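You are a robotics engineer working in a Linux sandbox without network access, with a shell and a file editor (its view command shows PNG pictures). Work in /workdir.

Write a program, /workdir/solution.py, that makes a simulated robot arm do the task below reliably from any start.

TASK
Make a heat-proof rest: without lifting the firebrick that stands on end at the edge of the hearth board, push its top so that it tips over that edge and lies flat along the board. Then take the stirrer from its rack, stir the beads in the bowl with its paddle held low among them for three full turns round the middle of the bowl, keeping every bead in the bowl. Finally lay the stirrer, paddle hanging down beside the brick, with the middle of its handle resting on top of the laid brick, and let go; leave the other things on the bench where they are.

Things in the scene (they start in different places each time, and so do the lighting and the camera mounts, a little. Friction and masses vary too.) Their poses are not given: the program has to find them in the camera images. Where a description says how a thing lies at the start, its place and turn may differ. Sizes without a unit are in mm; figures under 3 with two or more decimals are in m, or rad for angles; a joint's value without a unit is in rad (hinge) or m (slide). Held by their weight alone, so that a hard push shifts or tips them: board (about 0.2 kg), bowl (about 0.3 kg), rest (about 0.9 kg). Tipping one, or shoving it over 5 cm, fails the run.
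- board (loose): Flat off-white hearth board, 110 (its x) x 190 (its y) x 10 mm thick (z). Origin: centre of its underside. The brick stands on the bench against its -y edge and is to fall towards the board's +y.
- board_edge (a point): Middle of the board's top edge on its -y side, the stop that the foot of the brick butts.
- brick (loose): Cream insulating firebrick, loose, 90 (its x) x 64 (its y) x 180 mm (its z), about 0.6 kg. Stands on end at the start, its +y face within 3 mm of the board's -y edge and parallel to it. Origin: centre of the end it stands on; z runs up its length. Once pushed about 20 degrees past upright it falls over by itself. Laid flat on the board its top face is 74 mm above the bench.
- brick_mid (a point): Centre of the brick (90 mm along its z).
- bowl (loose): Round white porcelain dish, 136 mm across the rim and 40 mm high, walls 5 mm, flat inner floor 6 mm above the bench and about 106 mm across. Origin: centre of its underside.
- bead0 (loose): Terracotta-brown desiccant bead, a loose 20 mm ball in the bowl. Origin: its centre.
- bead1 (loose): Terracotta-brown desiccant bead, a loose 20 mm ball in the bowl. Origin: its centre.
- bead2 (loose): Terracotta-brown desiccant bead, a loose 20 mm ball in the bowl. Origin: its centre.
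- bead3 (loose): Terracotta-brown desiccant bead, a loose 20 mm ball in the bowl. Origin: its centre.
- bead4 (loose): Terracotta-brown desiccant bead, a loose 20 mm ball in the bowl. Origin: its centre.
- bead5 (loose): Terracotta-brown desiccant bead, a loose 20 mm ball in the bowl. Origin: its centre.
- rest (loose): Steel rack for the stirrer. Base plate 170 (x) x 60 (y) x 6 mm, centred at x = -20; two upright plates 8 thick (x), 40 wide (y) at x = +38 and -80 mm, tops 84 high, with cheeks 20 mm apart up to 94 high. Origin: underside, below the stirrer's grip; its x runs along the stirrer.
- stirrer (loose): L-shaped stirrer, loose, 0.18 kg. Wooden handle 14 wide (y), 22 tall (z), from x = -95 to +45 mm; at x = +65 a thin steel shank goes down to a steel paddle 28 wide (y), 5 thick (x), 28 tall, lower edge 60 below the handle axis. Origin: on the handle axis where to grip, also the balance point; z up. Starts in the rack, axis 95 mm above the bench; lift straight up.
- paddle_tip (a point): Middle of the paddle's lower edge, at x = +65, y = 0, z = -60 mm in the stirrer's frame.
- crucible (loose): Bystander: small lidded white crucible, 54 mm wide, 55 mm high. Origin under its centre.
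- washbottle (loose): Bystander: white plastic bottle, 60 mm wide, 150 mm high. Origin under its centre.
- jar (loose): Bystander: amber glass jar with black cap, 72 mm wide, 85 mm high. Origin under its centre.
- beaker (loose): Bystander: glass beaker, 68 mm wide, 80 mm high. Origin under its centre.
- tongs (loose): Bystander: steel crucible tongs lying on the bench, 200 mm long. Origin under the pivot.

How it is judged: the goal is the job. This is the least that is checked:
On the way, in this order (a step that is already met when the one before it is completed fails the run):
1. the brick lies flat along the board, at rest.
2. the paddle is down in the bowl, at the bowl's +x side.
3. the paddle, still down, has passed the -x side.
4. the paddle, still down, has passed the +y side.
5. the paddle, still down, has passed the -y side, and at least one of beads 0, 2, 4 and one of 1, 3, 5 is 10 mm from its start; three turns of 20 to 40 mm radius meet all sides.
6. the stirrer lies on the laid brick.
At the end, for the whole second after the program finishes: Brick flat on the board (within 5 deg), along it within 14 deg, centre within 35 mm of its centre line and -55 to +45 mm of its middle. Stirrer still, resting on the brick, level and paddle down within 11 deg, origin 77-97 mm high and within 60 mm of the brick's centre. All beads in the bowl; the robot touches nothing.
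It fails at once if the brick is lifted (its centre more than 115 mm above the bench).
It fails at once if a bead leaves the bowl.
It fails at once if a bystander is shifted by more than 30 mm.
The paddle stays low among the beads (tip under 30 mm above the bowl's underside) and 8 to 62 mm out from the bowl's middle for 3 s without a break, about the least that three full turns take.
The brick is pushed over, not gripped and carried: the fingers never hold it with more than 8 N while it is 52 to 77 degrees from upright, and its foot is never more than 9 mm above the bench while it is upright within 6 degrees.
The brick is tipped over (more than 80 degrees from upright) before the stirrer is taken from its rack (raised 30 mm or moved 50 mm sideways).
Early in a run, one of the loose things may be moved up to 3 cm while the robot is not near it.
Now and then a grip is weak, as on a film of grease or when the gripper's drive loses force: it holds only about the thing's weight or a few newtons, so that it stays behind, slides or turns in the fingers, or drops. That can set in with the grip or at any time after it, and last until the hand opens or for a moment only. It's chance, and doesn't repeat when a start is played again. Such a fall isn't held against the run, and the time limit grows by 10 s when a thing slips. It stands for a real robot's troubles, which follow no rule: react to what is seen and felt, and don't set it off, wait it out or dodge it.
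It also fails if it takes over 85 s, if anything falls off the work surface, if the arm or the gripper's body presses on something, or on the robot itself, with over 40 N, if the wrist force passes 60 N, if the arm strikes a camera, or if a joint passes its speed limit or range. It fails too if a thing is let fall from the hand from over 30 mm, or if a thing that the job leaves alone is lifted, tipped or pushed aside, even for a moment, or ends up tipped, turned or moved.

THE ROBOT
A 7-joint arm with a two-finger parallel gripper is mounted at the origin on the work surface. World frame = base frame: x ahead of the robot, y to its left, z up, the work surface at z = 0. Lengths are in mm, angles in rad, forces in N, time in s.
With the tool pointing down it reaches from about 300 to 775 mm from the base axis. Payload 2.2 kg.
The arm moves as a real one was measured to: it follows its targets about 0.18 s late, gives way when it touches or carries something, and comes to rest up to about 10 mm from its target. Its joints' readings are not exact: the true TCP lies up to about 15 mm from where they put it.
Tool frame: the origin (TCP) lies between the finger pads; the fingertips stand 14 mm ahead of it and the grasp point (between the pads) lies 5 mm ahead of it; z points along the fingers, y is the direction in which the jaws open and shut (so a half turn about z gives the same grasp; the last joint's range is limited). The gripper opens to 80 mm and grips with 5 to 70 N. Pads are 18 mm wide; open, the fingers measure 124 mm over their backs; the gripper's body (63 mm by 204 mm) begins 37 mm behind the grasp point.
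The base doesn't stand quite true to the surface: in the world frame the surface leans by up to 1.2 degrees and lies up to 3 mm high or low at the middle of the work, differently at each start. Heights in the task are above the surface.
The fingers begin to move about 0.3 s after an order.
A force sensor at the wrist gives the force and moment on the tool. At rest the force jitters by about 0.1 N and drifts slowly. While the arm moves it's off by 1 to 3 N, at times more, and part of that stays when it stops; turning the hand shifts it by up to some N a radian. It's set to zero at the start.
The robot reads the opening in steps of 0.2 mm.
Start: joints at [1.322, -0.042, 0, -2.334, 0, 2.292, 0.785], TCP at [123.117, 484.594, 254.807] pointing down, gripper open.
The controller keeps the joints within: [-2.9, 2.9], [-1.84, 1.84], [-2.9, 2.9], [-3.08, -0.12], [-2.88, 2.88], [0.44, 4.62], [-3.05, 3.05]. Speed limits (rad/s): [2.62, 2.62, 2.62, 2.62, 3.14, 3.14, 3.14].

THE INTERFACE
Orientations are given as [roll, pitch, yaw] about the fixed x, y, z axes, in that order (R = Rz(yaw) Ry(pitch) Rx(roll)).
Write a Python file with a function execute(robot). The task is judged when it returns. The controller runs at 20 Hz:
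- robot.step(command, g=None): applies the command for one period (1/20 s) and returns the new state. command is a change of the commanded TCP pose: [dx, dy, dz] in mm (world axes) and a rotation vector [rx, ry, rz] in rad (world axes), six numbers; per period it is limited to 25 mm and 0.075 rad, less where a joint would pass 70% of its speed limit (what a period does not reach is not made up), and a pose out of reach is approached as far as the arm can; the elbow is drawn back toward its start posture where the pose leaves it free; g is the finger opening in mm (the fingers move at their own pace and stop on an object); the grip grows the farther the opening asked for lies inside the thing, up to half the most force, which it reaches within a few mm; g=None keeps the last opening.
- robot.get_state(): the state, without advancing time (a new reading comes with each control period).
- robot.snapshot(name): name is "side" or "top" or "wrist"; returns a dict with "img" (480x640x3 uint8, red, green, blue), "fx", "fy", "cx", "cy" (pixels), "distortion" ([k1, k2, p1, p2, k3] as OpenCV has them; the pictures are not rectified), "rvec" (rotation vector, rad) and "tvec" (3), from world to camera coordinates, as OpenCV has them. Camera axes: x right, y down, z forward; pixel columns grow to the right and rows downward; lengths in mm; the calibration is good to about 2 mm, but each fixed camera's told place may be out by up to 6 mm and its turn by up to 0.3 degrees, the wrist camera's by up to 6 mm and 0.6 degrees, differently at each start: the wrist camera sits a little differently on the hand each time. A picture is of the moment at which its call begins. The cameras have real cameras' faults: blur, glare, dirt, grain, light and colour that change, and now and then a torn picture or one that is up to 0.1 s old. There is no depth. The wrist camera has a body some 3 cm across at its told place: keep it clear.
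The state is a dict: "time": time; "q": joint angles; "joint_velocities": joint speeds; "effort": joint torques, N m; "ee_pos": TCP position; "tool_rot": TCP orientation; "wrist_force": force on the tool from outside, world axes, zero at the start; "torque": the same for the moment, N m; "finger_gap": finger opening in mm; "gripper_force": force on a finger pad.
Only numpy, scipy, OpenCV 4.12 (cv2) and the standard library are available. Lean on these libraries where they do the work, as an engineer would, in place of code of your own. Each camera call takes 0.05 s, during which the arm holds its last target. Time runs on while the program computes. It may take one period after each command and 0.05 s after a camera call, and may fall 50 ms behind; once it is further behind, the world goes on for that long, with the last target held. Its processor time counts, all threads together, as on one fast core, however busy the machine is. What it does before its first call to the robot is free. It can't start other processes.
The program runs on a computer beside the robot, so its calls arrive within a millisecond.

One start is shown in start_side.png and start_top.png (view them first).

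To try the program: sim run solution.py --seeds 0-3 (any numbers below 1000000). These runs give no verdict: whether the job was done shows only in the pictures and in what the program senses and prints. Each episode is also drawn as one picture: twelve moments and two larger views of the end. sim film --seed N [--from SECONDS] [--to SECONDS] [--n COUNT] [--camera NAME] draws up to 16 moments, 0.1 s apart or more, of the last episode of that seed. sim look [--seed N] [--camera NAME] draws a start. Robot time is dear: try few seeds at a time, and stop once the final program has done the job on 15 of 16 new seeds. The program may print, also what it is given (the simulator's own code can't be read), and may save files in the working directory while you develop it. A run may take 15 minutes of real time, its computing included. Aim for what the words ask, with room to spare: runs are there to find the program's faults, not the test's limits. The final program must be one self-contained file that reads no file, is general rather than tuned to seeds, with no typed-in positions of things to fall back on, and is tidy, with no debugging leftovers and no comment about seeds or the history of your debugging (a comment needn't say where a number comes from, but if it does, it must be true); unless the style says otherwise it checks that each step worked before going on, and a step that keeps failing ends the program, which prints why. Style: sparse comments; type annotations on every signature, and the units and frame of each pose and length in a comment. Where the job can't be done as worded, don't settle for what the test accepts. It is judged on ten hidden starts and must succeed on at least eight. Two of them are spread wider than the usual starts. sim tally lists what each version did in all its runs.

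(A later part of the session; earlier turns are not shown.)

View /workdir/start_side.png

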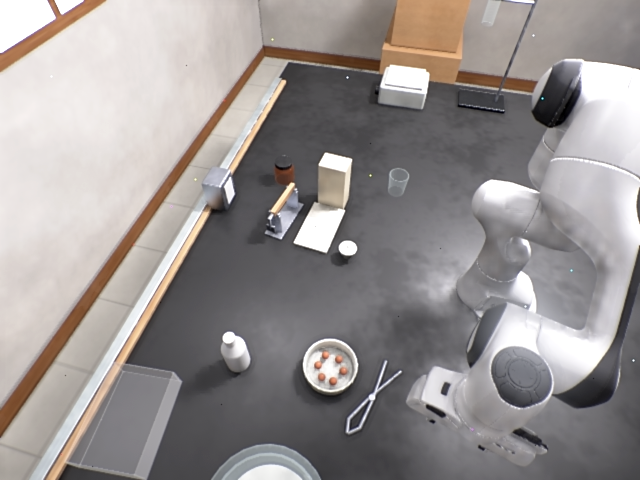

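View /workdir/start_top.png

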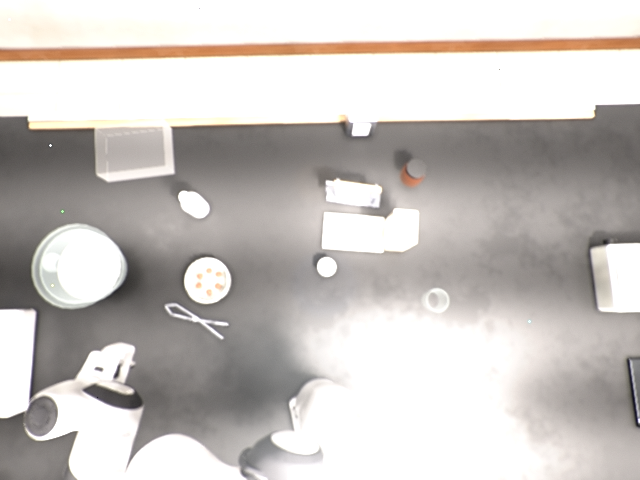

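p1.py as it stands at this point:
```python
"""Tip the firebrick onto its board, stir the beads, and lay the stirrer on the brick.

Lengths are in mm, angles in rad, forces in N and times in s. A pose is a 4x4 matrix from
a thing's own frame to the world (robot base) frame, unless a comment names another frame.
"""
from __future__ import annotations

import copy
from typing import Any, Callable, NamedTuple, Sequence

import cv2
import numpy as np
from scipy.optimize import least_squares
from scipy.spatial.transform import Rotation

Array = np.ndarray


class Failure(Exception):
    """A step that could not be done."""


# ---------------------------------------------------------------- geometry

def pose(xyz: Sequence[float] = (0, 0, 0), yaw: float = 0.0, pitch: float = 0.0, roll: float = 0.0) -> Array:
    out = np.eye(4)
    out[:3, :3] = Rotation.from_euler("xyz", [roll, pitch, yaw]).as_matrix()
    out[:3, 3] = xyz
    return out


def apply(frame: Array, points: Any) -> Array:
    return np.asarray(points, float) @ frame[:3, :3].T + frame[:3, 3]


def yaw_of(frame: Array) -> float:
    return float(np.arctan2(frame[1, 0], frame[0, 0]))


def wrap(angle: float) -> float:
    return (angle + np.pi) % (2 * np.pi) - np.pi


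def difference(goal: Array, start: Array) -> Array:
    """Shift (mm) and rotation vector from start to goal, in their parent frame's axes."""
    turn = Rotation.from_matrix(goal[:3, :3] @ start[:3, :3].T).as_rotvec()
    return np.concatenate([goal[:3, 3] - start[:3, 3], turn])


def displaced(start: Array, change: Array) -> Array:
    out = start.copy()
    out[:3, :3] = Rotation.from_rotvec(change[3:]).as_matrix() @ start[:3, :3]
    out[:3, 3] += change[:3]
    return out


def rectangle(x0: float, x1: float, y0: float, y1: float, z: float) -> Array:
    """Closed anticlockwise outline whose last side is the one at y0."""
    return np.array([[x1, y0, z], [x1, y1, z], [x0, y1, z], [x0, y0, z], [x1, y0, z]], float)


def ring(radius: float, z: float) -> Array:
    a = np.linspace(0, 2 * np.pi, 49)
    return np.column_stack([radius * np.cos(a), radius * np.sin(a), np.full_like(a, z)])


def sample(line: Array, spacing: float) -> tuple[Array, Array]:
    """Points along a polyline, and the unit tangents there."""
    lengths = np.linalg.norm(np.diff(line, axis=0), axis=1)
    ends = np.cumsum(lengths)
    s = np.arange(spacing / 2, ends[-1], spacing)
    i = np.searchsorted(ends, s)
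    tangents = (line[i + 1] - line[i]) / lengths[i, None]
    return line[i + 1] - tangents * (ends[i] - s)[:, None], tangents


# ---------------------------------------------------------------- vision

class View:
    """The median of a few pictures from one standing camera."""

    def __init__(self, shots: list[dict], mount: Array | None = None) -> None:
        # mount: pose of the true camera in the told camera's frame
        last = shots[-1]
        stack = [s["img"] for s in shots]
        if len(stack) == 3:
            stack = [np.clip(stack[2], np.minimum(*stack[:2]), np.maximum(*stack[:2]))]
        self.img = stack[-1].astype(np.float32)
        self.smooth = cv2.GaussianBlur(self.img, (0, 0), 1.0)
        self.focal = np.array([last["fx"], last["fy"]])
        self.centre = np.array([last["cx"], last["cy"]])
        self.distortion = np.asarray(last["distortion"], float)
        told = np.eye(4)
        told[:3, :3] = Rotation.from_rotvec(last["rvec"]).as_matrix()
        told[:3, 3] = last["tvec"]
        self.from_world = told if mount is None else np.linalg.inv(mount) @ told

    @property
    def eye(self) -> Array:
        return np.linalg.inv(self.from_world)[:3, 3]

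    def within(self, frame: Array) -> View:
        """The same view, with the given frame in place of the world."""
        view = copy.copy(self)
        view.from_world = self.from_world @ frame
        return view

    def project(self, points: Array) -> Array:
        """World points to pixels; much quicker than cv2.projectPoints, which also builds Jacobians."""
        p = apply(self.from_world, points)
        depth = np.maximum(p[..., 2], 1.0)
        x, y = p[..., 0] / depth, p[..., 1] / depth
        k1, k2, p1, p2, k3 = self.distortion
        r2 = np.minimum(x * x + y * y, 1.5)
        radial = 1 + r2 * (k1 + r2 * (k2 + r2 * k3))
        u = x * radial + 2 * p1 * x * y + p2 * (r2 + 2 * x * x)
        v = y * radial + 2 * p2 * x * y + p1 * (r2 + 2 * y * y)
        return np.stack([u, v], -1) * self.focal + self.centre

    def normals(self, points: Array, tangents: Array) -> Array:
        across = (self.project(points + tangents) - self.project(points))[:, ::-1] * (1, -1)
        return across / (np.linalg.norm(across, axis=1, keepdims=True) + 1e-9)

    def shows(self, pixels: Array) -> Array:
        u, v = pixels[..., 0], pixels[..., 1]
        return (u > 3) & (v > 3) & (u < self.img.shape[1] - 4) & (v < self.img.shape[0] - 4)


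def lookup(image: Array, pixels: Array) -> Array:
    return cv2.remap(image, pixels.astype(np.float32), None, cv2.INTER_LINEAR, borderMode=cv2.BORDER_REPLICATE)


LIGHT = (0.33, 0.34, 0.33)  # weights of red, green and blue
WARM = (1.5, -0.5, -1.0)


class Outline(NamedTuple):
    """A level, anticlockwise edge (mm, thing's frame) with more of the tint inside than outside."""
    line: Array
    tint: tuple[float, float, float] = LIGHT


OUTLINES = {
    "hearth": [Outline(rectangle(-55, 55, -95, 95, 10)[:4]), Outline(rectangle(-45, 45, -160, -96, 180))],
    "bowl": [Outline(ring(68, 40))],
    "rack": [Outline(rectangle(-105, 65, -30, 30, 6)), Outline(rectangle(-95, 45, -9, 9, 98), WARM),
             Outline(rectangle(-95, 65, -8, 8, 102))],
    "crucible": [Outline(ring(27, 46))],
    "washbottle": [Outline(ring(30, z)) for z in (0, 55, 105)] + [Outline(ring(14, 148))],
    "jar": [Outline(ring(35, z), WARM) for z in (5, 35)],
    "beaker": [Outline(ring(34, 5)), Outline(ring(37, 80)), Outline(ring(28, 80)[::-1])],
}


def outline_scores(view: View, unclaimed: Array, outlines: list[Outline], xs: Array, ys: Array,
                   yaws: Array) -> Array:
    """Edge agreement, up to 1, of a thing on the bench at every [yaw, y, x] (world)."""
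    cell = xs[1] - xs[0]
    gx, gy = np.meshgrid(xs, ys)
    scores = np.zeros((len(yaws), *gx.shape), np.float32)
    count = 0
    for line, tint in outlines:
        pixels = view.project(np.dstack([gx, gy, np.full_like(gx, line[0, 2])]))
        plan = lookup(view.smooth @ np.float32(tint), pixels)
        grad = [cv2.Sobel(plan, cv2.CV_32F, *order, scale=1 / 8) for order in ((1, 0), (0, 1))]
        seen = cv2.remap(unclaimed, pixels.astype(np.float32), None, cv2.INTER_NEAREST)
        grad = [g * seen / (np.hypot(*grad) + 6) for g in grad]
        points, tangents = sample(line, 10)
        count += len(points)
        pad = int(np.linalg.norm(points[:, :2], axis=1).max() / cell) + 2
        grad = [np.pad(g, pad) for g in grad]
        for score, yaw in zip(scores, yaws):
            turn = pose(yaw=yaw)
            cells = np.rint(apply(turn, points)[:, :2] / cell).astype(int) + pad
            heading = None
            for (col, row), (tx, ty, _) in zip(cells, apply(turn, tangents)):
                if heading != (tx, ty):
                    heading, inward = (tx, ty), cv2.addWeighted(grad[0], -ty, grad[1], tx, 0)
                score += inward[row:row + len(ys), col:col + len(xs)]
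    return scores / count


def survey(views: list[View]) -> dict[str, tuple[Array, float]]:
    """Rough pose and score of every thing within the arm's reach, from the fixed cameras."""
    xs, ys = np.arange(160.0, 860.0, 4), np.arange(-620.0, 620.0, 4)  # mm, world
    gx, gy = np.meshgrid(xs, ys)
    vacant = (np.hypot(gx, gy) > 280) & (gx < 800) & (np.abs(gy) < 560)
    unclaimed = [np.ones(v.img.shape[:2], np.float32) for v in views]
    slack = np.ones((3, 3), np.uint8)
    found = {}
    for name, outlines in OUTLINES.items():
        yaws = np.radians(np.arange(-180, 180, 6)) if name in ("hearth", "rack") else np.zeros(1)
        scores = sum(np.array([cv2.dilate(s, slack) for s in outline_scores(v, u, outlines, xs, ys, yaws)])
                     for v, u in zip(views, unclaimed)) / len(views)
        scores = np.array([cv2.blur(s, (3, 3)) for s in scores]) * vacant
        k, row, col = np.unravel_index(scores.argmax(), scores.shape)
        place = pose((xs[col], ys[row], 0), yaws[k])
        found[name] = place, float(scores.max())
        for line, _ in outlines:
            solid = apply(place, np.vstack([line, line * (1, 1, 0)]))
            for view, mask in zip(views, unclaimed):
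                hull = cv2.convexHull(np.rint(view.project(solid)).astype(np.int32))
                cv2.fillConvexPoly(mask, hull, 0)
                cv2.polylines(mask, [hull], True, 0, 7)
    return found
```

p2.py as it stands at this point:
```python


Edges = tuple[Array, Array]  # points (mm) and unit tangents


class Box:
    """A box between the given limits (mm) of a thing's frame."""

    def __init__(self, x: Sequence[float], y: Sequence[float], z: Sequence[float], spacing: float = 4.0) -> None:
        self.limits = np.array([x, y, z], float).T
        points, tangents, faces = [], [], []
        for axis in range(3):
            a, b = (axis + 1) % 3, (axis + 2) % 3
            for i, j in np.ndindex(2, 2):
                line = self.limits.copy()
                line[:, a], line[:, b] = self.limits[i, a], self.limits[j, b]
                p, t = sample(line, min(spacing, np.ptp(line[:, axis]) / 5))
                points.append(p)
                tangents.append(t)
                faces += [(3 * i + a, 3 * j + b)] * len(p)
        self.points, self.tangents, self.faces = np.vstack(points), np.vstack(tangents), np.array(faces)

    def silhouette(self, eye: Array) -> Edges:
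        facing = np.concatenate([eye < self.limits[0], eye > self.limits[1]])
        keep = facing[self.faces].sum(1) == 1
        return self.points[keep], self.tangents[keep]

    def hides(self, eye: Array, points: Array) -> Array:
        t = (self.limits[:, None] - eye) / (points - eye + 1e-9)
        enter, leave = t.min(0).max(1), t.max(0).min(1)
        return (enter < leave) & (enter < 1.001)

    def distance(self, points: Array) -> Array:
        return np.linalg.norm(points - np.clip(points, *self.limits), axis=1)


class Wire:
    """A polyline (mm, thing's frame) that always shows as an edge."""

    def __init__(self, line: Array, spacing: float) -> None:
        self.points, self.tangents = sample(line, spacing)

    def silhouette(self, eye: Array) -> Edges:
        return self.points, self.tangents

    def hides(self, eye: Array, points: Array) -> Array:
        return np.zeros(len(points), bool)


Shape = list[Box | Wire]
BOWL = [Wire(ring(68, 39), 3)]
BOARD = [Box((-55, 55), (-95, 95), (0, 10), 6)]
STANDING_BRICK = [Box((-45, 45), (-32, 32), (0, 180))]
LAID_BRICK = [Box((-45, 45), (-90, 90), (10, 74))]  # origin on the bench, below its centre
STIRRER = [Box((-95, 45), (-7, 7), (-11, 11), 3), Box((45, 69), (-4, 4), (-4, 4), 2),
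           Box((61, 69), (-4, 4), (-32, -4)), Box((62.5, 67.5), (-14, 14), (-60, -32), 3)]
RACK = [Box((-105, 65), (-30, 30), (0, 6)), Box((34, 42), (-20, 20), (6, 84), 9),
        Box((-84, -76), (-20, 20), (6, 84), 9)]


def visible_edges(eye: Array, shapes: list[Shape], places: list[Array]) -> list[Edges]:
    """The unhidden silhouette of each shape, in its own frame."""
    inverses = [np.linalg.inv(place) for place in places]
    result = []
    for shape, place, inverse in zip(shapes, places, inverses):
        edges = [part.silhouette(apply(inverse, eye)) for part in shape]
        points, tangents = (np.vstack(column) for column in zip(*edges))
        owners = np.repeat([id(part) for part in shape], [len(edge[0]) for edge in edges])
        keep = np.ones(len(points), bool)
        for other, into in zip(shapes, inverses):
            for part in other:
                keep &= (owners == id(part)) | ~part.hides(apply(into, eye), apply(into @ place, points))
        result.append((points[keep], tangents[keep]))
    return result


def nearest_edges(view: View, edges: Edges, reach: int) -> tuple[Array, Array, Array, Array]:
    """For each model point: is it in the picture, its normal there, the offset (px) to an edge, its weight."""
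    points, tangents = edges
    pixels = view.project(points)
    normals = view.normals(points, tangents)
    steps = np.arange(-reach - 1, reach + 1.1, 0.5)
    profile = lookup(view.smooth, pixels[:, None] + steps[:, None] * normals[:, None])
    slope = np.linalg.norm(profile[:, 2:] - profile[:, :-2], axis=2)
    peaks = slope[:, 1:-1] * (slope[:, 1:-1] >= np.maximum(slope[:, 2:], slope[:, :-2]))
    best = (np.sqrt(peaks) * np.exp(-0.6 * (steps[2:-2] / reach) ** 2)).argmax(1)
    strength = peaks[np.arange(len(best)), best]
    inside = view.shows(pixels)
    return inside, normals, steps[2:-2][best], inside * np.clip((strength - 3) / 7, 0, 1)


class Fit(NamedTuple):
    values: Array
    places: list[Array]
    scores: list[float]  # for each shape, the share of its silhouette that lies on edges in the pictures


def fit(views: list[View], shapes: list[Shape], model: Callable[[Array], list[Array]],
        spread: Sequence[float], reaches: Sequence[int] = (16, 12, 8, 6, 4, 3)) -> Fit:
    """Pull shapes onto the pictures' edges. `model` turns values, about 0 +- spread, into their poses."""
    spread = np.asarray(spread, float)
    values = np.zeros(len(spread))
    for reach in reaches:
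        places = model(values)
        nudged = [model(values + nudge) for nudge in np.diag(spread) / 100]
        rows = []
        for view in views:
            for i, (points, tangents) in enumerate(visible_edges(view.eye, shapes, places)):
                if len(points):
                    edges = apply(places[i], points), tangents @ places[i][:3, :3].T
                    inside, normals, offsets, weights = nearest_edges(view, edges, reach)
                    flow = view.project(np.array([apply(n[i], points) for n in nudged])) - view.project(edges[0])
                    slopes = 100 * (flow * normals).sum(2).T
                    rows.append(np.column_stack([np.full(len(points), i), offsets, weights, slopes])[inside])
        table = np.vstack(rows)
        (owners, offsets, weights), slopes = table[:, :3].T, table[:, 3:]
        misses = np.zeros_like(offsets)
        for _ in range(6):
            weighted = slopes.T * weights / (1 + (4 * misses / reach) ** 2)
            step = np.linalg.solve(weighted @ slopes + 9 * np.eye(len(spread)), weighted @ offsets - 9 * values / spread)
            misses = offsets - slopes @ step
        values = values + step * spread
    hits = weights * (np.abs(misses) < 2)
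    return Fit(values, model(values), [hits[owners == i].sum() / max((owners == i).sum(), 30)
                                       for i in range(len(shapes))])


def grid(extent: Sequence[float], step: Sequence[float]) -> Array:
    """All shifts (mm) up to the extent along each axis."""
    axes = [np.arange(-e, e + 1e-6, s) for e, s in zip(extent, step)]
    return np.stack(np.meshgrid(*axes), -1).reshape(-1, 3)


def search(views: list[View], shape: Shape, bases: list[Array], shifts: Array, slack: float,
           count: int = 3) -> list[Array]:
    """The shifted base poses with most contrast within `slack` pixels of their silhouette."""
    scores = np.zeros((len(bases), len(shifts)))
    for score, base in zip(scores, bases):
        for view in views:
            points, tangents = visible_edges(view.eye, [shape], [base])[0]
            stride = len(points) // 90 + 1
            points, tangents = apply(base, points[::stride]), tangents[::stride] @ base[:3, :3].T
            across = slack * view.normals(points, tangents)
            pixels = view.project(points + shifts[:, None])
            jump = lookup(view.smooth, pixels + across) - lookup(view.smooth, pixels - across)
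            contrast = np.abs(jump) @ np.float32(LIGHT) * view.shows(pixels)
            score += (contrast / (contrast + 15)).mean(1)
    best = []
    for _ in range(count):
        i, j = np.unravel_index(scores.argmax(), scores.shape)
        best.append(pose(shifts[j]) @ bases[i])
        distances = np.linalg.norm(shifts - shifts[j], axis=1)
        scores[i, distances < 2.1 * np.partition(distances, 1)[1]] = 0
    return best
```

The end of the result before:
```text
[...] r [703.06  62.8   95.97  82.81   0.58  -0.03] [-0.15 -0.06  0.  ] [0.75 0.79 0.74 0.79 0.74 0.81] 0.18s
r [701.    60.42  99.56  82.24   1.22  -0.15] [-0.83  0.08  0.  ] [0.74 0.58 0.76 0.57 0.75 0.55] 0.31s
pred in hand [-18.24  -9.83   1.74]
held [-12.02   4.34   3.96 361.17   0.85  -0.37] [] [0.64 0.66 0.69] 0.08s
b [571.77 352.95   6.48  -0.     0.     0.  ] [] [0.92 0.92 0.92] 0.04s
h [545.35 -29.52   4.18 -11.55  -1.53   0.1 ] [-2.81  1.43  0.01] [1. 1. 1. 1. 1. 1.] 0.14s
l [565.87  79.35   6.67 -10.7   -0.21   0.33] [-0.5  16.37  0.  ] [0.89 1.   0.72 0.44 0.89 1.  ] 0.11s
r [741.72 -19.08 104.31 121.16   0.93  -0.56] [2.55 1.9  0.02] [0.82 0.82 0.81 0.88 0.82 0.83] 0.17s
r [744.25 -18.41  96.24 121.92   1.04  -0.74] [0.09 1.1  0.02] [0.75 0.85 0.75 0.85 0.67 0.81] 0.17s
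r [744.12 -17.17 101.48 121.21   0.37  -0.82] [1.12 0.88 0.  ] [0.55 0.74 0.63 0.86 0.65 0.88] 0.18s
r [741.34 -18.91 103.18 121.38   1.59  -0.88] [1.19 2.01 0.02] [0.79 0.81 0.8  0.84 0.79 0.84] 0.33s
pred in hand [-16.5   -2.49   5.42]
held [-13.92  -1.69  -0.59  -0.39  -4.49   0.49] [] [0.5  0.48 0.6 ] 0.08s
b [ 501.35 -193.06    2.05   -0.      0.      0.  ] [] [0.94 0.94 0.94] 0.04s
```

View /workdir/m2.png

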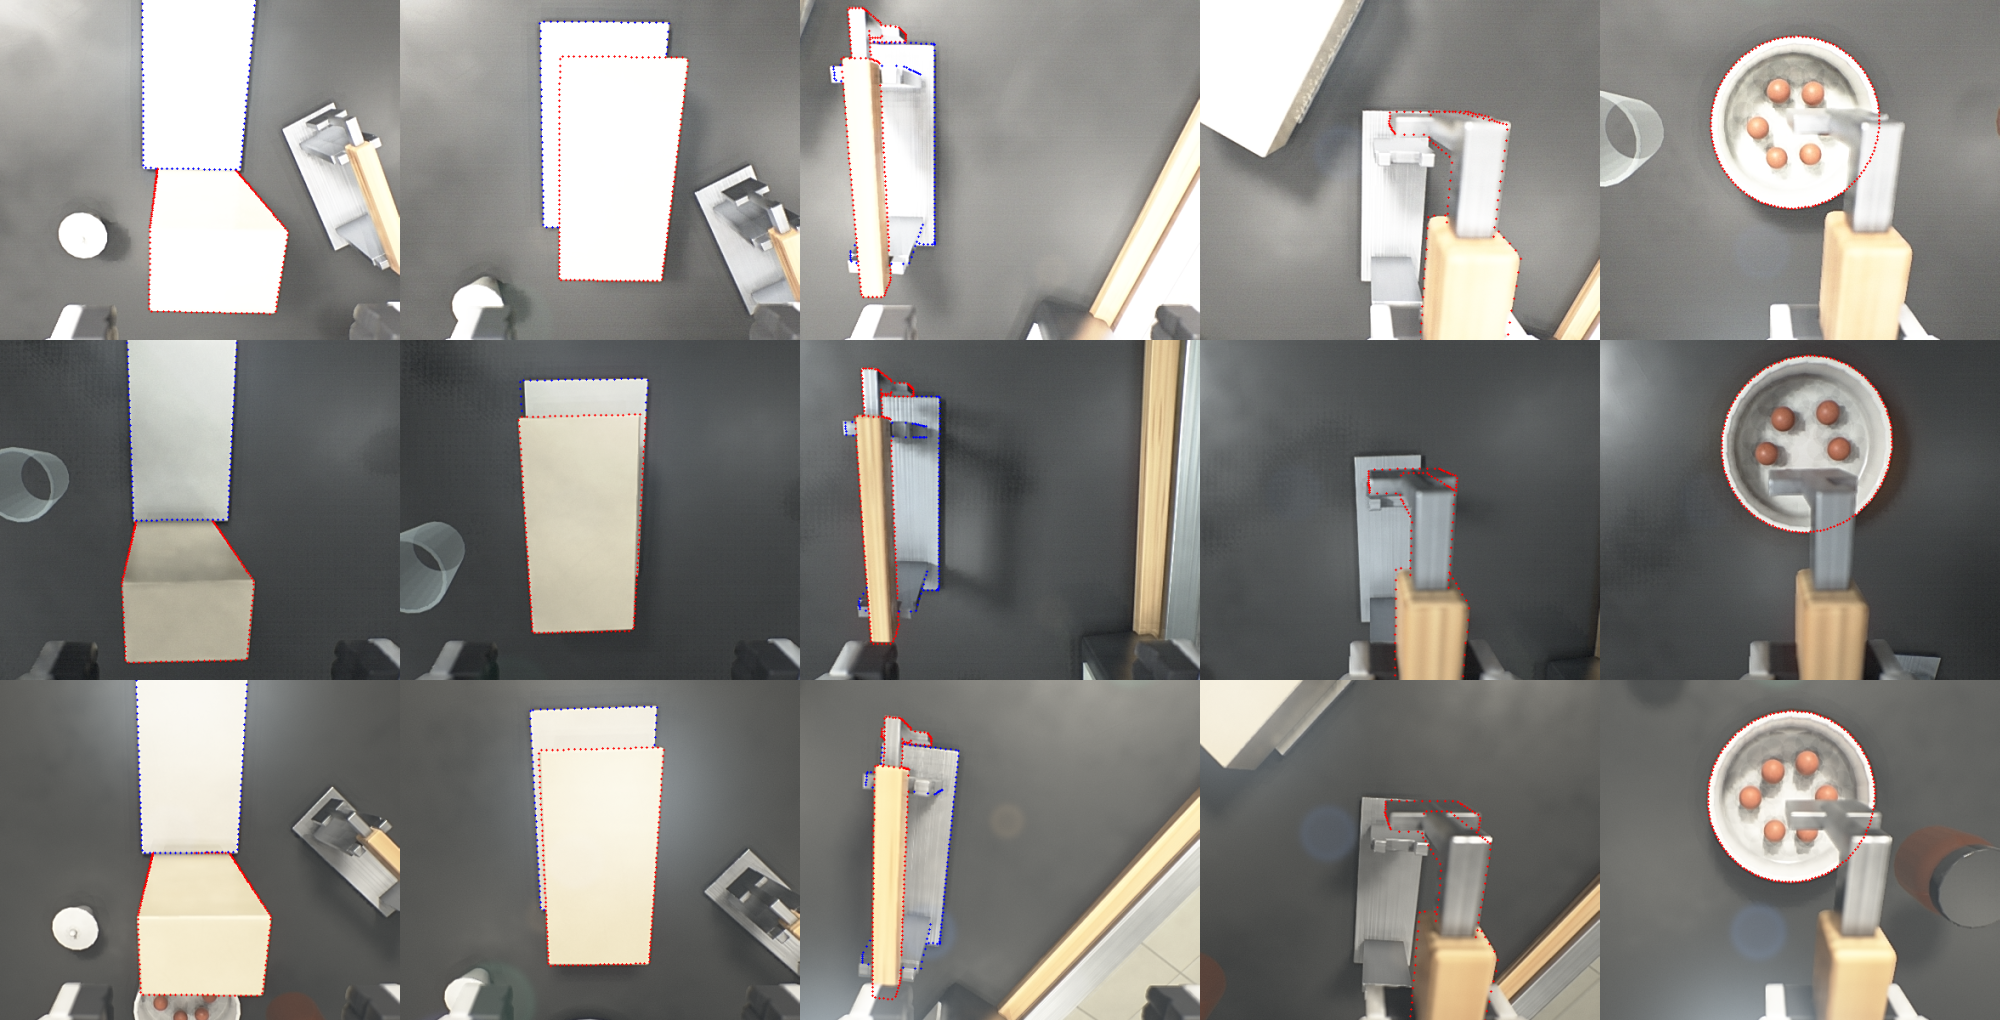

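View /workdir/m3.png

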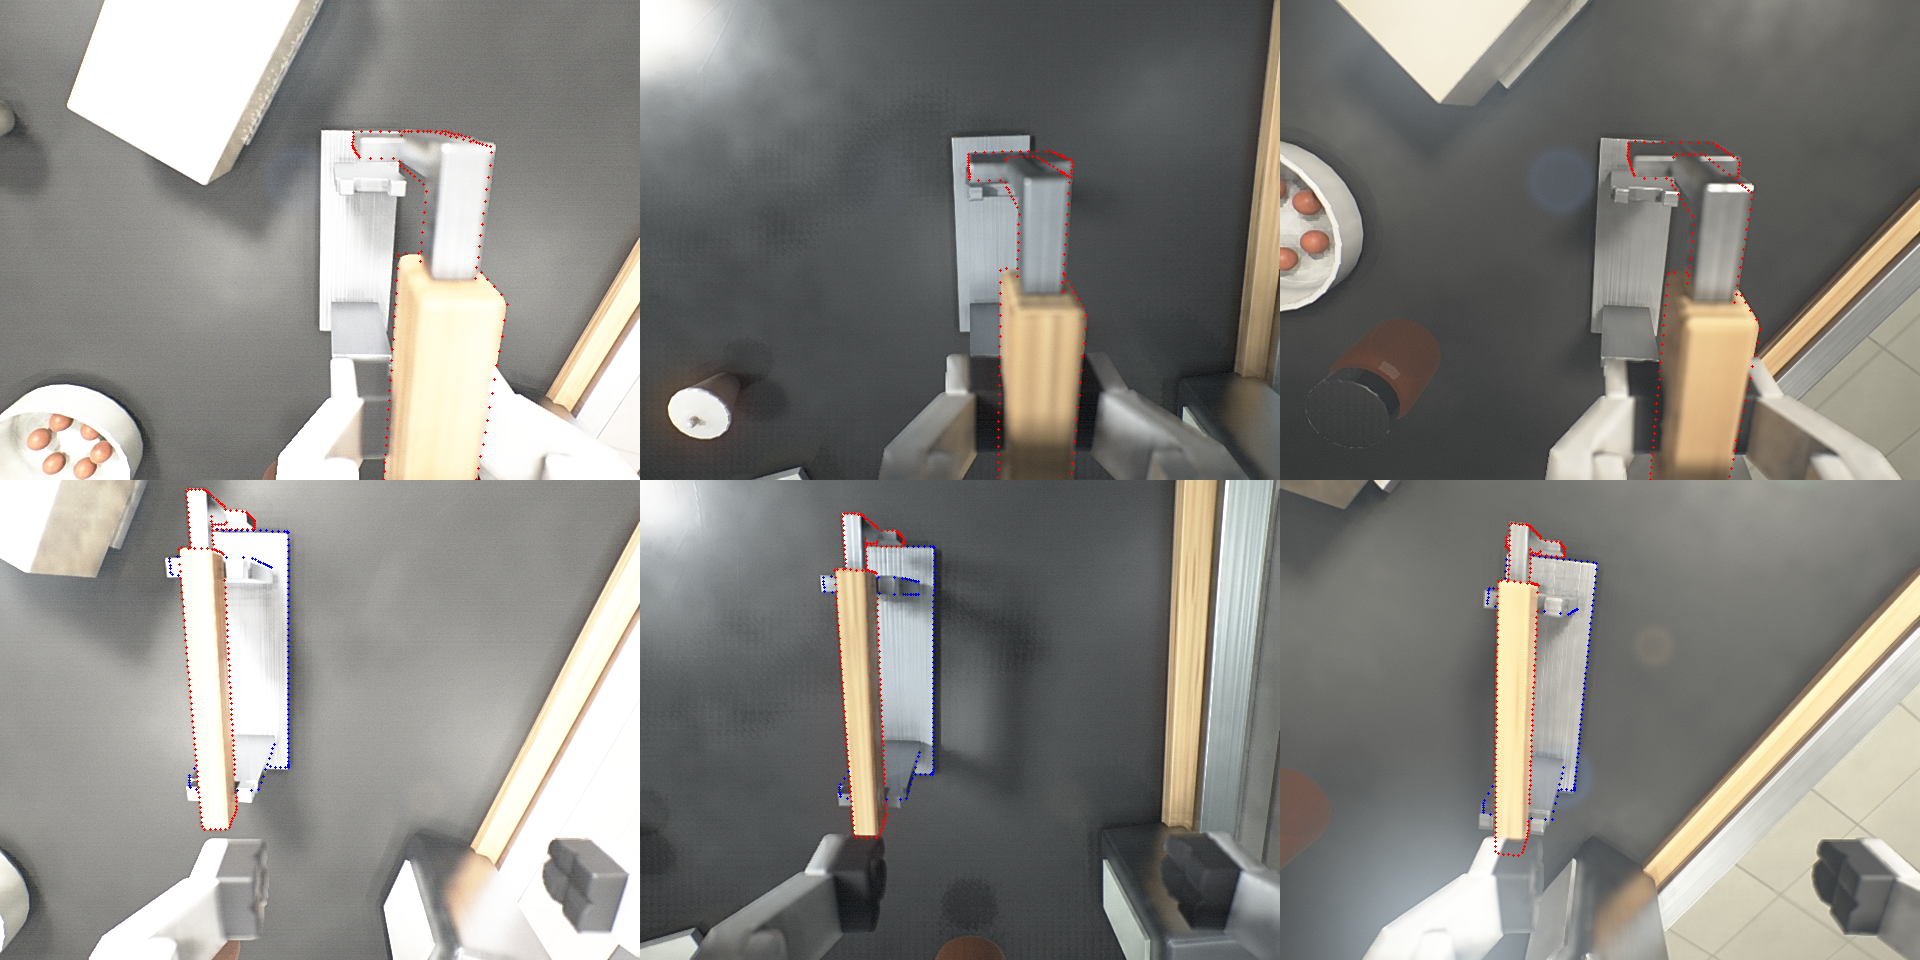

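```bash
cd /workdir; python3 - <<'E'
s=open('p1.py').read()
s=s.replace(", mount: Array | None = None","").replace("        # mount: pose of the true camera in the told camera's frame\n","")
a=s.index("        told = np.eye(4)");b=s.index("\n    @property")
s=s[:a]+'        self.from_world = displaced(np.eye(4), np.concatenate([last["tvec"], last["rvec"]]))\n'+s[b:]
open('p1.py','w').write(s)
s=open('p2.py').read()
s=s.replace("(-7, 7), (-11, 11), 3)","(-6.8, 6.8), (-10.4, 10.4), 3)")
s=s.replace("\n\n\ndef visible_edges",'''
# Edges of the wide-open fingers as the wrist camera sees them (mm, hand's frame).
FINGERS = [Wire(np.array(line), 0.7) for line in (
    [(8.2, 39.2, -10.5), (8.2, 54.0, -10.8), (8.2, 54.3, 3.7), (9.5, 65.0, 20.9)],
    [(8.2, 48.6, -10.8), (8.2, 48.2, 4.1), (-9.3, 47.2, 4.6), (-9.3, 39.1, 4.5)],
    [(8.2, -49.1, -11.0), (8.2, -48.5, 3.9), (-9.3, -48.0, 4.2), (-9.3, -39.9, 4.3), (-2.3, -34.8, -2.8),
     (2.1, -34.7, -5.7), (8.2, -38.5, -10.3), (8.2, -55.1, -11.0), (8.2, -54.9, -3.0)])]


def visible_edges''')
open('p2.py','w').write(s)
E
cat > p4.py <<'E'


# ---------------------------------------------------------------- the job

TRAVEL = 250.0  # mm, height of the TCP at which the hanging paddle clears everything but the standing brick
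GRIP = pose((0, 0, -5))  # the stirrer in the hand's frame when gripped well
TIP = pose((65, 0, -60))  # the paddle's tip in the stirrer's frame
TIP_HEIGHT = 13.0  # mm above the bowl's underside while stirring
STIR_RADIUS = 26.0  # mm
TURN_TIME = 2.6
HAND = [Box((-32, 32), (-102, 102), (32, 250)), Box((-11, 11), (-48, 48), (-14, 32)),
        Box((30, 90), (0, 42), (57, 100))]  # body, fingers, camera
ON_BENCH = [15, 15, 15, 0.1, 0.015, 0.015]  # spread of x, y, z (mm), yaw, pitch, roll


def nudge(base: Array, values: Array) -> Array:
    return base @ pose(values[:3], *values[3:6])


def turned(base: Array) -> list[Array]:
    return [base @ pose(yaw=yaw) for yaw in np.linspace(-0.14, 0.14, 5)]


def shifted(boxes: list[Box], shift: Sequence[float]) -> list[Box]:
    return [Box(*(box.limits + shift).T) for box in boxes]


def best(fits: Any) -> Fit:
    return max(fits, key=lambda f: sum(f.scores))


def up(place: Array, height: float) -> Array:
    return pose((0, 0, height)) @ place


def at_height(place: Array, z: float) -> Array:
    return up(place, z - place[2, 3])


def fit_pair(view: View, shapes: list[Shape], bases: list[Array], offset: Sequence[float],
             play: list[float]) -> Fit:
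    """Fit a thing, and a second one near an offset (mm) from it, with play in x, y (mm) and yaw."""
    return best(fit([view], shapes, lambda v: [nudge(base, v), nudge(base, v) @ pose(offset) @ pose((*v[6:8], 0), v[8])],
                    ON_BENCH + play) for base in bases)


NEARBY = grid((48, 48, 12), (4, 4, 12))


class Job:
    """The robot and what it knows of the bench."""

    def __init__(self, robot: Any) -> None:
        self.robot = robot
        self.arm = Arm(robot)
        self.mount = np.eye(4)  # the hand as the wrist camera sees it, in the hand's frame
        self.things: dict[str, Array] = {}
        self.grip = GRIP  # the stirrer in the hand's frame, as last seen

    # -------- looking and getting about

    def view(self, camera: str) -> View:
        return View([self.robot.snapshot(camera) for _ in range(3)])

    def look(self) -> tuple[View, View]:
        """The wrist camera's view, in the world and in the hand's frame."""
        self.arm.settle()
        view, hand = self.view("wrist"), self.arm.hand()
        local = view.within(hand @ self.mount)
        return local.within(np.linalg.inv(hand)), local

    def look_from(self, hand: Array) -> View:
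        xyz = hand[:3, 3].copy()
        radius = np.hypot(*xyz[:2])
        xyz[:2] *= np.clip(radius, 320, 740) / radius
        self.arm.move(pose(xyz, yaw_of(hand)))
        return self.look()[0]

    def survey(self) -> None:
        for _ in range(3):
            found = survey([self.view("top"), self.view("side")])
            if min(found["hearth"][1], found["bowl"][1], 2 * found["rack"][1]) > 0.35:
                self.things = {name: place for name, (place, _) in found.items()}
                return
        raise Failure("cannot find the brick, the bowl and the rack")

    def calibrate(self) -> None:
        """Find how the wrist camera sits from where it sees the fingers."""
        views = []
        for _ in range(3):
            views.append(self.view("wrist").within(self.arm.hand()))
            result = best(fit(views, [FINGERS], lambda v: [nudge(base, v)], [4, 4, 4, 0.007], (6, 4, 3))
                          for base in search(views, FINGERS, [pose()], grid((7, 7, 7.5), (1, 1, 1.5)), 2.5))
            if result.scores[0] > 0.55:
                self.mount = result.places[0]
                return
            self.look_from(pose((80, -40, 20)) @ self.arm.aims[0])
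        raise Failure("the wrist camera does not show the fingers")

    def obstacles(self, *ignored: str) -> Array:
        """Points (mm, world) on the things that stand on the bench."""
        tops = {"crucible": ring(27, 55), "washbottle": ring(30, 150), "jar": ring(36, 85), "beaker": ring(34, 80),
                "bowl": ring(68, 40), "rack": rectangle(-84, 42, -20, 20, 94), "brick": rectangle(-45, 45, -90, 90, 74)}
        return np.vstack([apply(self.things[name], sample(top, 10)[0] - (0, 0, drop))
                          for name, top in tops.items() if name not in ignored for drop in range(0, int(top[0, 2]), 25)])

    def clearance(self, stirrer: Array, obstacles: Array) -> float:
        """Least distance (mm) from the obstacles to the stirrer at this pose and the hand that holds it."""
        points = apply(np.linalg.inv(stirrer), obstacles)
        in_hand = apply(self.grip, points)
        return min([box.distance(points).min() for box in STIRRER] + [box.distance(in_hand).min() for box in HAND])

    def holding(self, stirrer: Array) -> Array:
        """The hand's pose that puts the held stirrer at this pose."""
        return stirrer @ np.linalg.inv(self.grip)

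    def turn_to(self, hand: Array) -> float:
        return abs(coordinates(hand)[3] - coordinates(self.arm.aims[0])[3])

    # -------- the brick

    def tip_brick(self) -> None:
        arm = self.arm
        brick = self.things["hearth"] @ pose((0, -128, 0))
        for attempt in range(3):
            view = self.look_from(brick @ pose((20 - 15 * attempt, 15, 320), np.pi / 2))
            bases = search([view], STANDING_BRICK + shifted(BOARD, (0, 128, 0)), turned(brick), NEARBY, 4)
            bases += search([view], STANDING_BRICK, turned(brick), NEARBY, 4, 1)
            standing = fit_pair(view, [STANDING_BRICK, BOARD], bases, (0, 128, 0), [10, 5, 0.03])
            if standing.scores[0] > 0.6:
                brick = standing.places[0]
                # Two spread fingers keep the brick square to the edge as it tips.
                arm.opening = 36
                behind = brick @ pose((0, -62, 176), np.pi / 2)
                arm.move(up(behind, 55))
                arm.move(behind, 200)
                arm.move(behind @ pose((112, 0, 0)), 85, lambda: np.linalg.norm(arm.read("wrist_force")) > 15)
                arm.move(up(arm.aims[0], 50))
                arm.opening = 80
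            if self.see_laid_brick(brick @ pose((0, 113, 0))):
                return
        raise Failure("the brick does not lie flat on the board")

    def see_laid_brick(self, guess: Array) -> bool:
        for side in (-20, 60):
            view = self.look_from(guess @ pose((side, -25, 265), np.pi / 2))
            bases = search([view], LAID_BRICK + shifted(BOARD, (0, 15, 0)), turned(guess), NEARBY, 4, 2)
            bases += search([view], LAID_BRICK, turned(guess), grid((40, 48, 0), (4, 4, 1)), 4, 2)
            laid = fit_pair(view, [LAID_BRICK, BOARD], bases + [guess], (0, 15, 0), [10, 15, 0.1])
            if laid.scores[0] > 0.45 and sum(laid.scores) > 1.25:
                if (np.abs(laid.values[6:]) > (33, 45, 0.22)).any():
                    raise Failure("the brick fell askew on the board")
                self.things["brick"] = laid.places[0]
                return True
        return False

    # -------- taking the stirrer

    def see_racked_stirrer(self) -> Array | None:
        guesses = [self.things["rack"], self.things["rack"] @ pose((-40, 0, 0), np.pi)]
        facing = min(guesses, key=lambda guess: abs(wrist_angle(guess)))
        for side in (10, 50):
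            view = self.look_from(facing @ pose((-45, side, 240)))
            bases = [base for guess in guesses
                     for base in search([view], RACK + shifted(STIRRER, (0, 0, 95)), turned(guess), NEARBY, 4, 2)]
            racked = fit_pair(view, [RACK, STIRRER], bases, (0, 0, 95), [5, 2, 0.02])
            if min(racked.scores) > 0.5:
                self.things["rack"] = racked.places[0]
                return racked.places[1]
        return None

    def see_grip(self, local: View) -> bool:
        """Measure the stirrer's pose between the jaws; False if it is not there."""
        if not 11 < self.arm.read("finger_gap") < 17:
            return False
        bases = search([local], STIRRER, [GRIP @ pose(pitch=p) for p in np.arange(-0.9, 1.0, 0.06)],
                       grid((16, 0, 14), (2, 1, 2)), 5, 4)
        held = best(fit([local], [STIRRER], lambda v: [nudge(base, v)], [5, 1, 5, 0.01, 0.1, 0.01])
                    for base in [self.grip] + bases)
        if held.scores[0] > 0.4:
            self.grip = held.places[0]
        return held.scores[0] > 0.4

    def release(self) -> None:
        self.arm.opening = 50
        for _ in range(40):
            self.arm.step()
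            if self.arm.read("finger_gap") > 40:
                return
        raise Failure("the gripper does not open")

    def grasp(self, hand: Array) -> None:
        arm = self.arm
        arm.opening = 44
        arm.move(up(hand, 45))
        arm.move(hand, 120)
        arm.settle()
        arm.opening = 0
        for _ in range(30):
            arm.step()
            if arm.read("gripper_force") > 25:
                break
        arm.wait(0.1)

    def take_stirrer(self) -> None:
        stirrer = self.see_racked_stirrer()
        if stirrer is None:
            raise Failure("cannot find the stirrer")
        self.grip = GRIP
        self.arm.opening = 60
        self.arm.move(up(self.holding(stirrer), 45))
        close = fit_pair(self.look()[0], [RACK, STIRRER], [self.things["rack"]], (0, 0, 95), [5, 2, 0.02])
        if min(close.scores) > 0.5:
            self.things["rack"], stirrer = close.places
        self.grasp(self.holding(stirrer))
        self.arm.move(up(self.arm.aims[0], 8), 100)
        self.see_grip(self.look()[1])
        self.arm.move(at_height(self.arm.aims[0], TRAVEL))

    # -------- stirring

    def stirring_attitude(self) -> Array:
        """The stirrer's turn and slope that keep it and the hand clear of the bowl's neighbours."""
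        obstacles = self.obstacles("bowl")
        middle = pose(apply(self.things["bowl"], (0, 0, TIP_HEIGHT)))

        def merit(attitude: Array) -> float:
            stirrer = middle @ attitude @ np.linalg.inv(TIP)
            path = [pose(p) @ stirrer for p in ring(STIR_RADIUS, 0)[:-1:8]]
            if not all(reachable(self.holding(p)) for p in path):
                return -np.inf
            room = min(self.clearance(p, obstacles) for p in path)
            return min(room, 35) - 5 * self.turn_to(self.holding(stirrer)) - 15 * abs(attitude[2, 0])

        return max((pose(yaw=yaw, pitch=pitch) for yaw in np.radians(range(0, 360, 15)) for pitch in (0, 0.2, 0.4)),
                   key=merit)

    def see_bowl(self, shifts: Array) -> None:
        for _ in range(3):
            view, local = self.look()
            self.see_grip(local)
            bowl = best(fit([view], [BOWL, STIRRER], lambda v: [nudge(base, v), self.arm.hand() @ self.grip], ON_BENCH[:3])
                        for base in search([view], BOWL, [self.things["bowl"]], shifts, 4))
            if bowl.scores[0] > 0.6:
                self.things["bowl"] = bowl.places[0]
                return
        raise Failure("cannot see the bowl's rim")

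    def stir(self) -> None:
        arm = self.arm
        attitude = self.stirring_attitude()

        def hand_for(x: float, y: float, z: float) -> Array:
            return self.holding(pose(apply(self.things["bowl"], (x, y, z))) @ attitude @ np.linalg.inv(TIP))

        arm.move(at_height(hand_for(0, 0, 0), TRAVEL))
        self.see_bowl(NEARBY)
        arm.move(hand_for(0, 0, 55))
        self.see_bowl(grid((8, 8, 6), (2, 2, 3)))
        arm.move(hand_for(0, 0, TIP_HEIGHT), 70)
        seconds = 3.1 * TURN_TIME + 1.6
        for t in np.arange(PERIOD, seconds, PERIOD):
            ramp = min(t / 0.8, 1, (seconds - t) / 0.8)
            radius, angle = STIR_RADIUS * ramp * ramp * (3 - 2 * ramp), 2 * np.pi * t / TURN_TIME
            arm.step(hand_for(radius * np.cos(angle), radius * np.sin(angle), TIP_HEIGHT))
        self.see_bowl(grid((8, 8, 6), (2, 2, 3)))
        arm.move(at_height(arm.aims[0], TRAVEL))

    # -------- laying the stirrer down

    def resting_place(self) -> Array:
        """The stirrer's pose across the brick that keeps clear of the brick's neighbours."""
        obstacles = self.obstacles("brick")

        def merit(option: tuple[float, float, float]) -> float:
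            hand = self.holding(place(*option))
            if not reachable(hand):
                return -np.inf
            room = self.clearance(place(*option), obstacles)
            return min(room, 30) - 2 * self.turn_to(hand) - 0.2 * abs(option[0]) - 15 * abs(option[2])

        def place(along: float, side: float, skew: float) -> Array:
            return self.things["brick"] @ pose((0, along, 85), side) @ pose((10, 0, 0), skew)

        return place(*max(itertools.product((-30, -15, 0, 15, 30), (0, np.pi), (-0.3, 0, 0.3)), key=merit))

    def lay_stirrer(self) -> None:
        arm = self.arm
        place = self.resting_place()
        arm.move(at_height(self.holding(place), TRAVEL))
        self.see_grip(self.look()[1])
        arm.move(up(self.holding(place), 12))
        arm.settle()
        free = arm.read("wrist_force")[2]
        arm.move(up(self.holding(place), -8), 25, lambda: arm.read("wrist_force")[2] > free + 3)
        self.release()
        arm.move(up(arm.aims[0], 60))
        self.look_from(place @ pose((-40, 0, 150)))


def execute(robot: Any) -> None:
    cv2.setNumThreads(1)
    job = Job(robot)
    try:
        job.survey()
        job.calibrate()
        job.tip_brick()
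        job.take_stirrer()
        job.stir()
        job.lay_stirrer()
    except Failure as why:
        print(f"Stopped: {why}.")
E
sed -i 's/^import copy/import copy\nimport itertools/' p1.py
cat > dbg.py <<'E'

import pickle,traceback,sys
np.set_printoptions(precision=1,suppress=True,linewidth=200)
_ex=execute;_best=best;_fit=fit;_G={}
def fit(views,shapes,*a,**k):
    _G['last']=(views,shapes);return _fit(views,shapes,*a,**k)
def best(fits):
    f=_best(fits);v,sh=_G['last'];t=_G['r'].get_state()['time']
    fr=sys._getframe(1);n=fr.f_code.co_name
    if n=='fit_pair':n=fr.f_back.f_code.co_name
    c=coordinates(f.places[0]);c[3]=wrap(c[3])
    _G['txt'].append('%5.1f %-18s %s %s %s'%(t,n,c*[1,1,1,57.3,57.3,57.3],f.values[6:],' '.join('%.2f'%s for s in f.scores)))
    _G['fits'].append((t,n,v[0],sh,f));return f
_print=print
def print(*a):
    m='%5.1f ** '%_G['r'].get_state()['time']+' '.join(map(str,a));_G['txt'].append(m);_print(m)
def execute(robot):
    _G.update(r=robot,fits=[],txt=[]);L=[];S=[];os_=Arm.step;ov=Job.view
    def step(self,*a,**k):
        os_(self,*a,**k);L.append((robot.get_state(),self.aims[2]))
        if 'hook' in _G:_G['hook'](self)
    def view(self,c):
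        _G['job']=self;sh=[robot.snapshot(c) for _ in range(3)];v=View(sh);S.append((robot.get_state()['time'],c,sh[-1],v,self.arm.hand()));return v
    Arm.step=step;Job.view=view
    try:_ex(robot)
    except Exception:_print(traceback.format_exc())
    finally:
        Arm.step=os_;Job.view=ov
        A=np.array([[s['time'],*coordinates(a),*coordinates(pose(s["ee_pos"],*s["tool_rot"][::-1])@DOWN),*s['wrist_force'],*s['torque'],s['finger_gap'],s['gripper_force']] for s,a in L])
        tag='%d'%abs(S[0][2]['tvec'][1]*1000);I=[]
        for t,n,v,sh,f in _G['fits']:
            im=np.ascontiguousarray(v.img.astype('uint8')[...,::-1])
            for (p,_),pl,c in zip(visible_edges(v.eye,sh,f.places),f.places,[(0,0,255),(255,0,0),(0,200,0)]):
                for u in v.project(apply(pl,p)): cv2.circle(im,tuple(np.int32(u+.5)),1,c,-1)
            cv2.putText(im,'%.1f %s'%(t,n),(5,470),0,.8,(0,255,0),2);I.append(cv2.resize(im,(480,360),interpolation=cv2.INTER_AREA))
        while len(I)%4:I.append(I[0]*0)
        cv2.imwrite(f'r/{tag}.jpg',np.vstack([np.hstack(I[i:i+4]) for i in range(0,len(I),4)]))
        pickle.dump((A,[(t,c,dict(s,img=v.img.astype('uint8')),h) for t,c,s,v,h in S],_G['job'].mount,_G['job'].things),open(f'r/{tag}.pk','wb'))
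        open(f'r/{tag}.txt','w').write('\n'.join(_G['txt'])+'\n')
        w=(A[:,19]<17)&(A[:,20]<30)
        _print('TAG',tag,'end %.1f'%A[-1,0],'weak',[(round(float(g[0,0]),1),len(g),round(float(g[:,20].min()),1)) for g in np.split(A[w],np.where(np.diff(np.where(w)[0])>1)[0]+1) if len(g)])
E
cat > go.sh <<'E'
#!/bin/bash
mkdir -p r; cat p1.py p2.py p3.py p4.py > solution.py; cat solution.py dbg.py $2 > dev.py
sim run dev.py --seeds $1 > run.log 2>&1
awk '/^seed [0-9]+:/{s=$2;gsub(":","",s)} /TAG/{system("for e in jpg pk txt; do mv r/"$2".$e r/s"s".$e; done")}' run.log
grep -v -e printed: run.log | sed 's/peaks (.*): //'
E
chmod +x go.sh; ./go.sh 0-3; cat r/s0.txt r/s3.txt
```

```text
seed 0: ran (44.3 s, 2.3 s of it while the program computed)
  {'wrist_N': 3.35, 'joint_speed': 0.32}
    TAG 497543 end 42.7 weak [(40.3, 1, 0.0)]
seed 1: ran (45.76 s, 2.16 s of it while the program computed)
  {'wrist_N': 5.17, 'joint_speed': 0.39}
    TAG 494495 end 44.1 weak [(42.1, 1, 0.0)]
seed 2: ran (43.34 s, 2.14 s of it while the program computed)
  {'wrist_N': 6.43, 'joint_speed': 0.5}
    TAG 499001 end 41.7 weak [(39.7, 1, 0.0)]
seed 3: ran (45.9 s, 2.15 s of it while the program computed)
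  {'wrist_N': 4.95, 'joint_speed': 0.36}
    TAG 475202 end 44.3 weak [(42.2, 1, 0.0)]
seed 0 drawn, picture: /workdir/pics/film_30_0.png
seed 1 drawn, picture: /workdir/pics/film_30_1.png
seed 2 drawn, picture: /workdir/pics/film_30_2.png
seed 3 drawn, picture: /workdir/pics/film_30_3.png
4 run
  1.1 calibrate          [-2.3 -2.4  0.7  0.2  0.   0. ] [] 0.86
  4.7 tip_brick          [524.5  -2.9   9.5 -13.2  -0.7  -0.2] [-6.3  0.6  0. ] 1.00 0.97
 10.1 see_laid_brick     [552.3 101.4  11.9 -13.2  -0.7  -0.1] [-8.6 19.   0. ] 0.63 1.00
 12.1 see_racked_stirrer [678.7  -1.8  11.2 107.1   0.9   0. ] [ 0.7 -0.  -0. ] 0.96 0.76
 13.8 take_stirrer       [679.8   2.1  14.3 107.2   0.8  -0.5] [1.1 0.6 0. ] 0.90 0.82
 16.4 see_grip           [ 1.8  0.2 -4.9 -0.1  0.1  0.1] [] 0.73
 20.1 see_grip           [ 2.   0.1 -4.8 -0.1 -0.2  0.3] [] 0.70
 20.2 see_bowl           [ 478.7 -304.3    8.3    0.     0.     0. ] [] 1.00 0.67
 21.8 see_grip           [ 2.   0.4 -4.7 -0.1  0.1  0.3] [] 0.51
 21.8 see_bowl           [ 480.9 -300.1    5.9    0.     0.     0. ] [] 1.00 0.41
 33.4 see_grip           [ 2.4 -0.2 -5.2 -0.  -1.   0.2] [] 0.32
 33.4 see_bowl           [ 481.2 -299.4    6.5    0.     0.     0. ] [] 1.00 0.04
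 37.8 see_grip           [ 1.9  0.1 -4.5 -0.3  0.5  0.3] [] 0.70
  1.1 calibrate          [ 1.4 -0.7  1.4 -0.1  0.   0. ] [] 0.82
  6.8 tip_brick          [ 549.4 -447.9    3.4    2.5   -0.5   -0.8] [6.5 0.2 0. ] 0.97 1.00
 12.2 see_laid_brick     [ 546.  -341.8    3.5    3.1   -0.6   -1.1] [ 8.2 16.1 -0. ] 0.92 1.00
 14.8 see_racked_stirrer [725.6  41.3  10.  106.8   1.2  -1.3] [ 1.8  0.2 -0. ] 0.93 0.89
 16.2 take_stirrer       [725.8  46.3  13.7 107.1   0.9  -1.4] [-3.5  0.9 -0. ] 0.83 0.72
 19.2 see_grip           [ 7.3  0.3 -6.4 -0.1  0.6 -0.1] [] 0.81
 22.1 see_grip           [ 6.9  0.5 -5.2 -0.1  0.2  0. ] [] 0.65
 22.1 see_bowl           [545.1 267.9   7.1   0.    0.    0. ] [] 1.00 0.60
 23.7 see_grip           [ 7.2  0.5 -6.1 -0.1  0.7 -0.2] [] 0.76
 23.7 see_bowl           [542.9 271.9   7.6   0.    0.    0. ] [] 1.00 0.71
 34.8 see_grip           [ 6.9  0.4 -5.8 -0.2  0.4 -0.2] [] 0.76
 34.9 see_bowl           [542.2 273.3   7.9   0.    0.    0. ] [] 1.00 0.73
 39.1 see_grip           [ 7.1  0.3 -7.8 -0.1  0.2  0.2] [] 0.64
```

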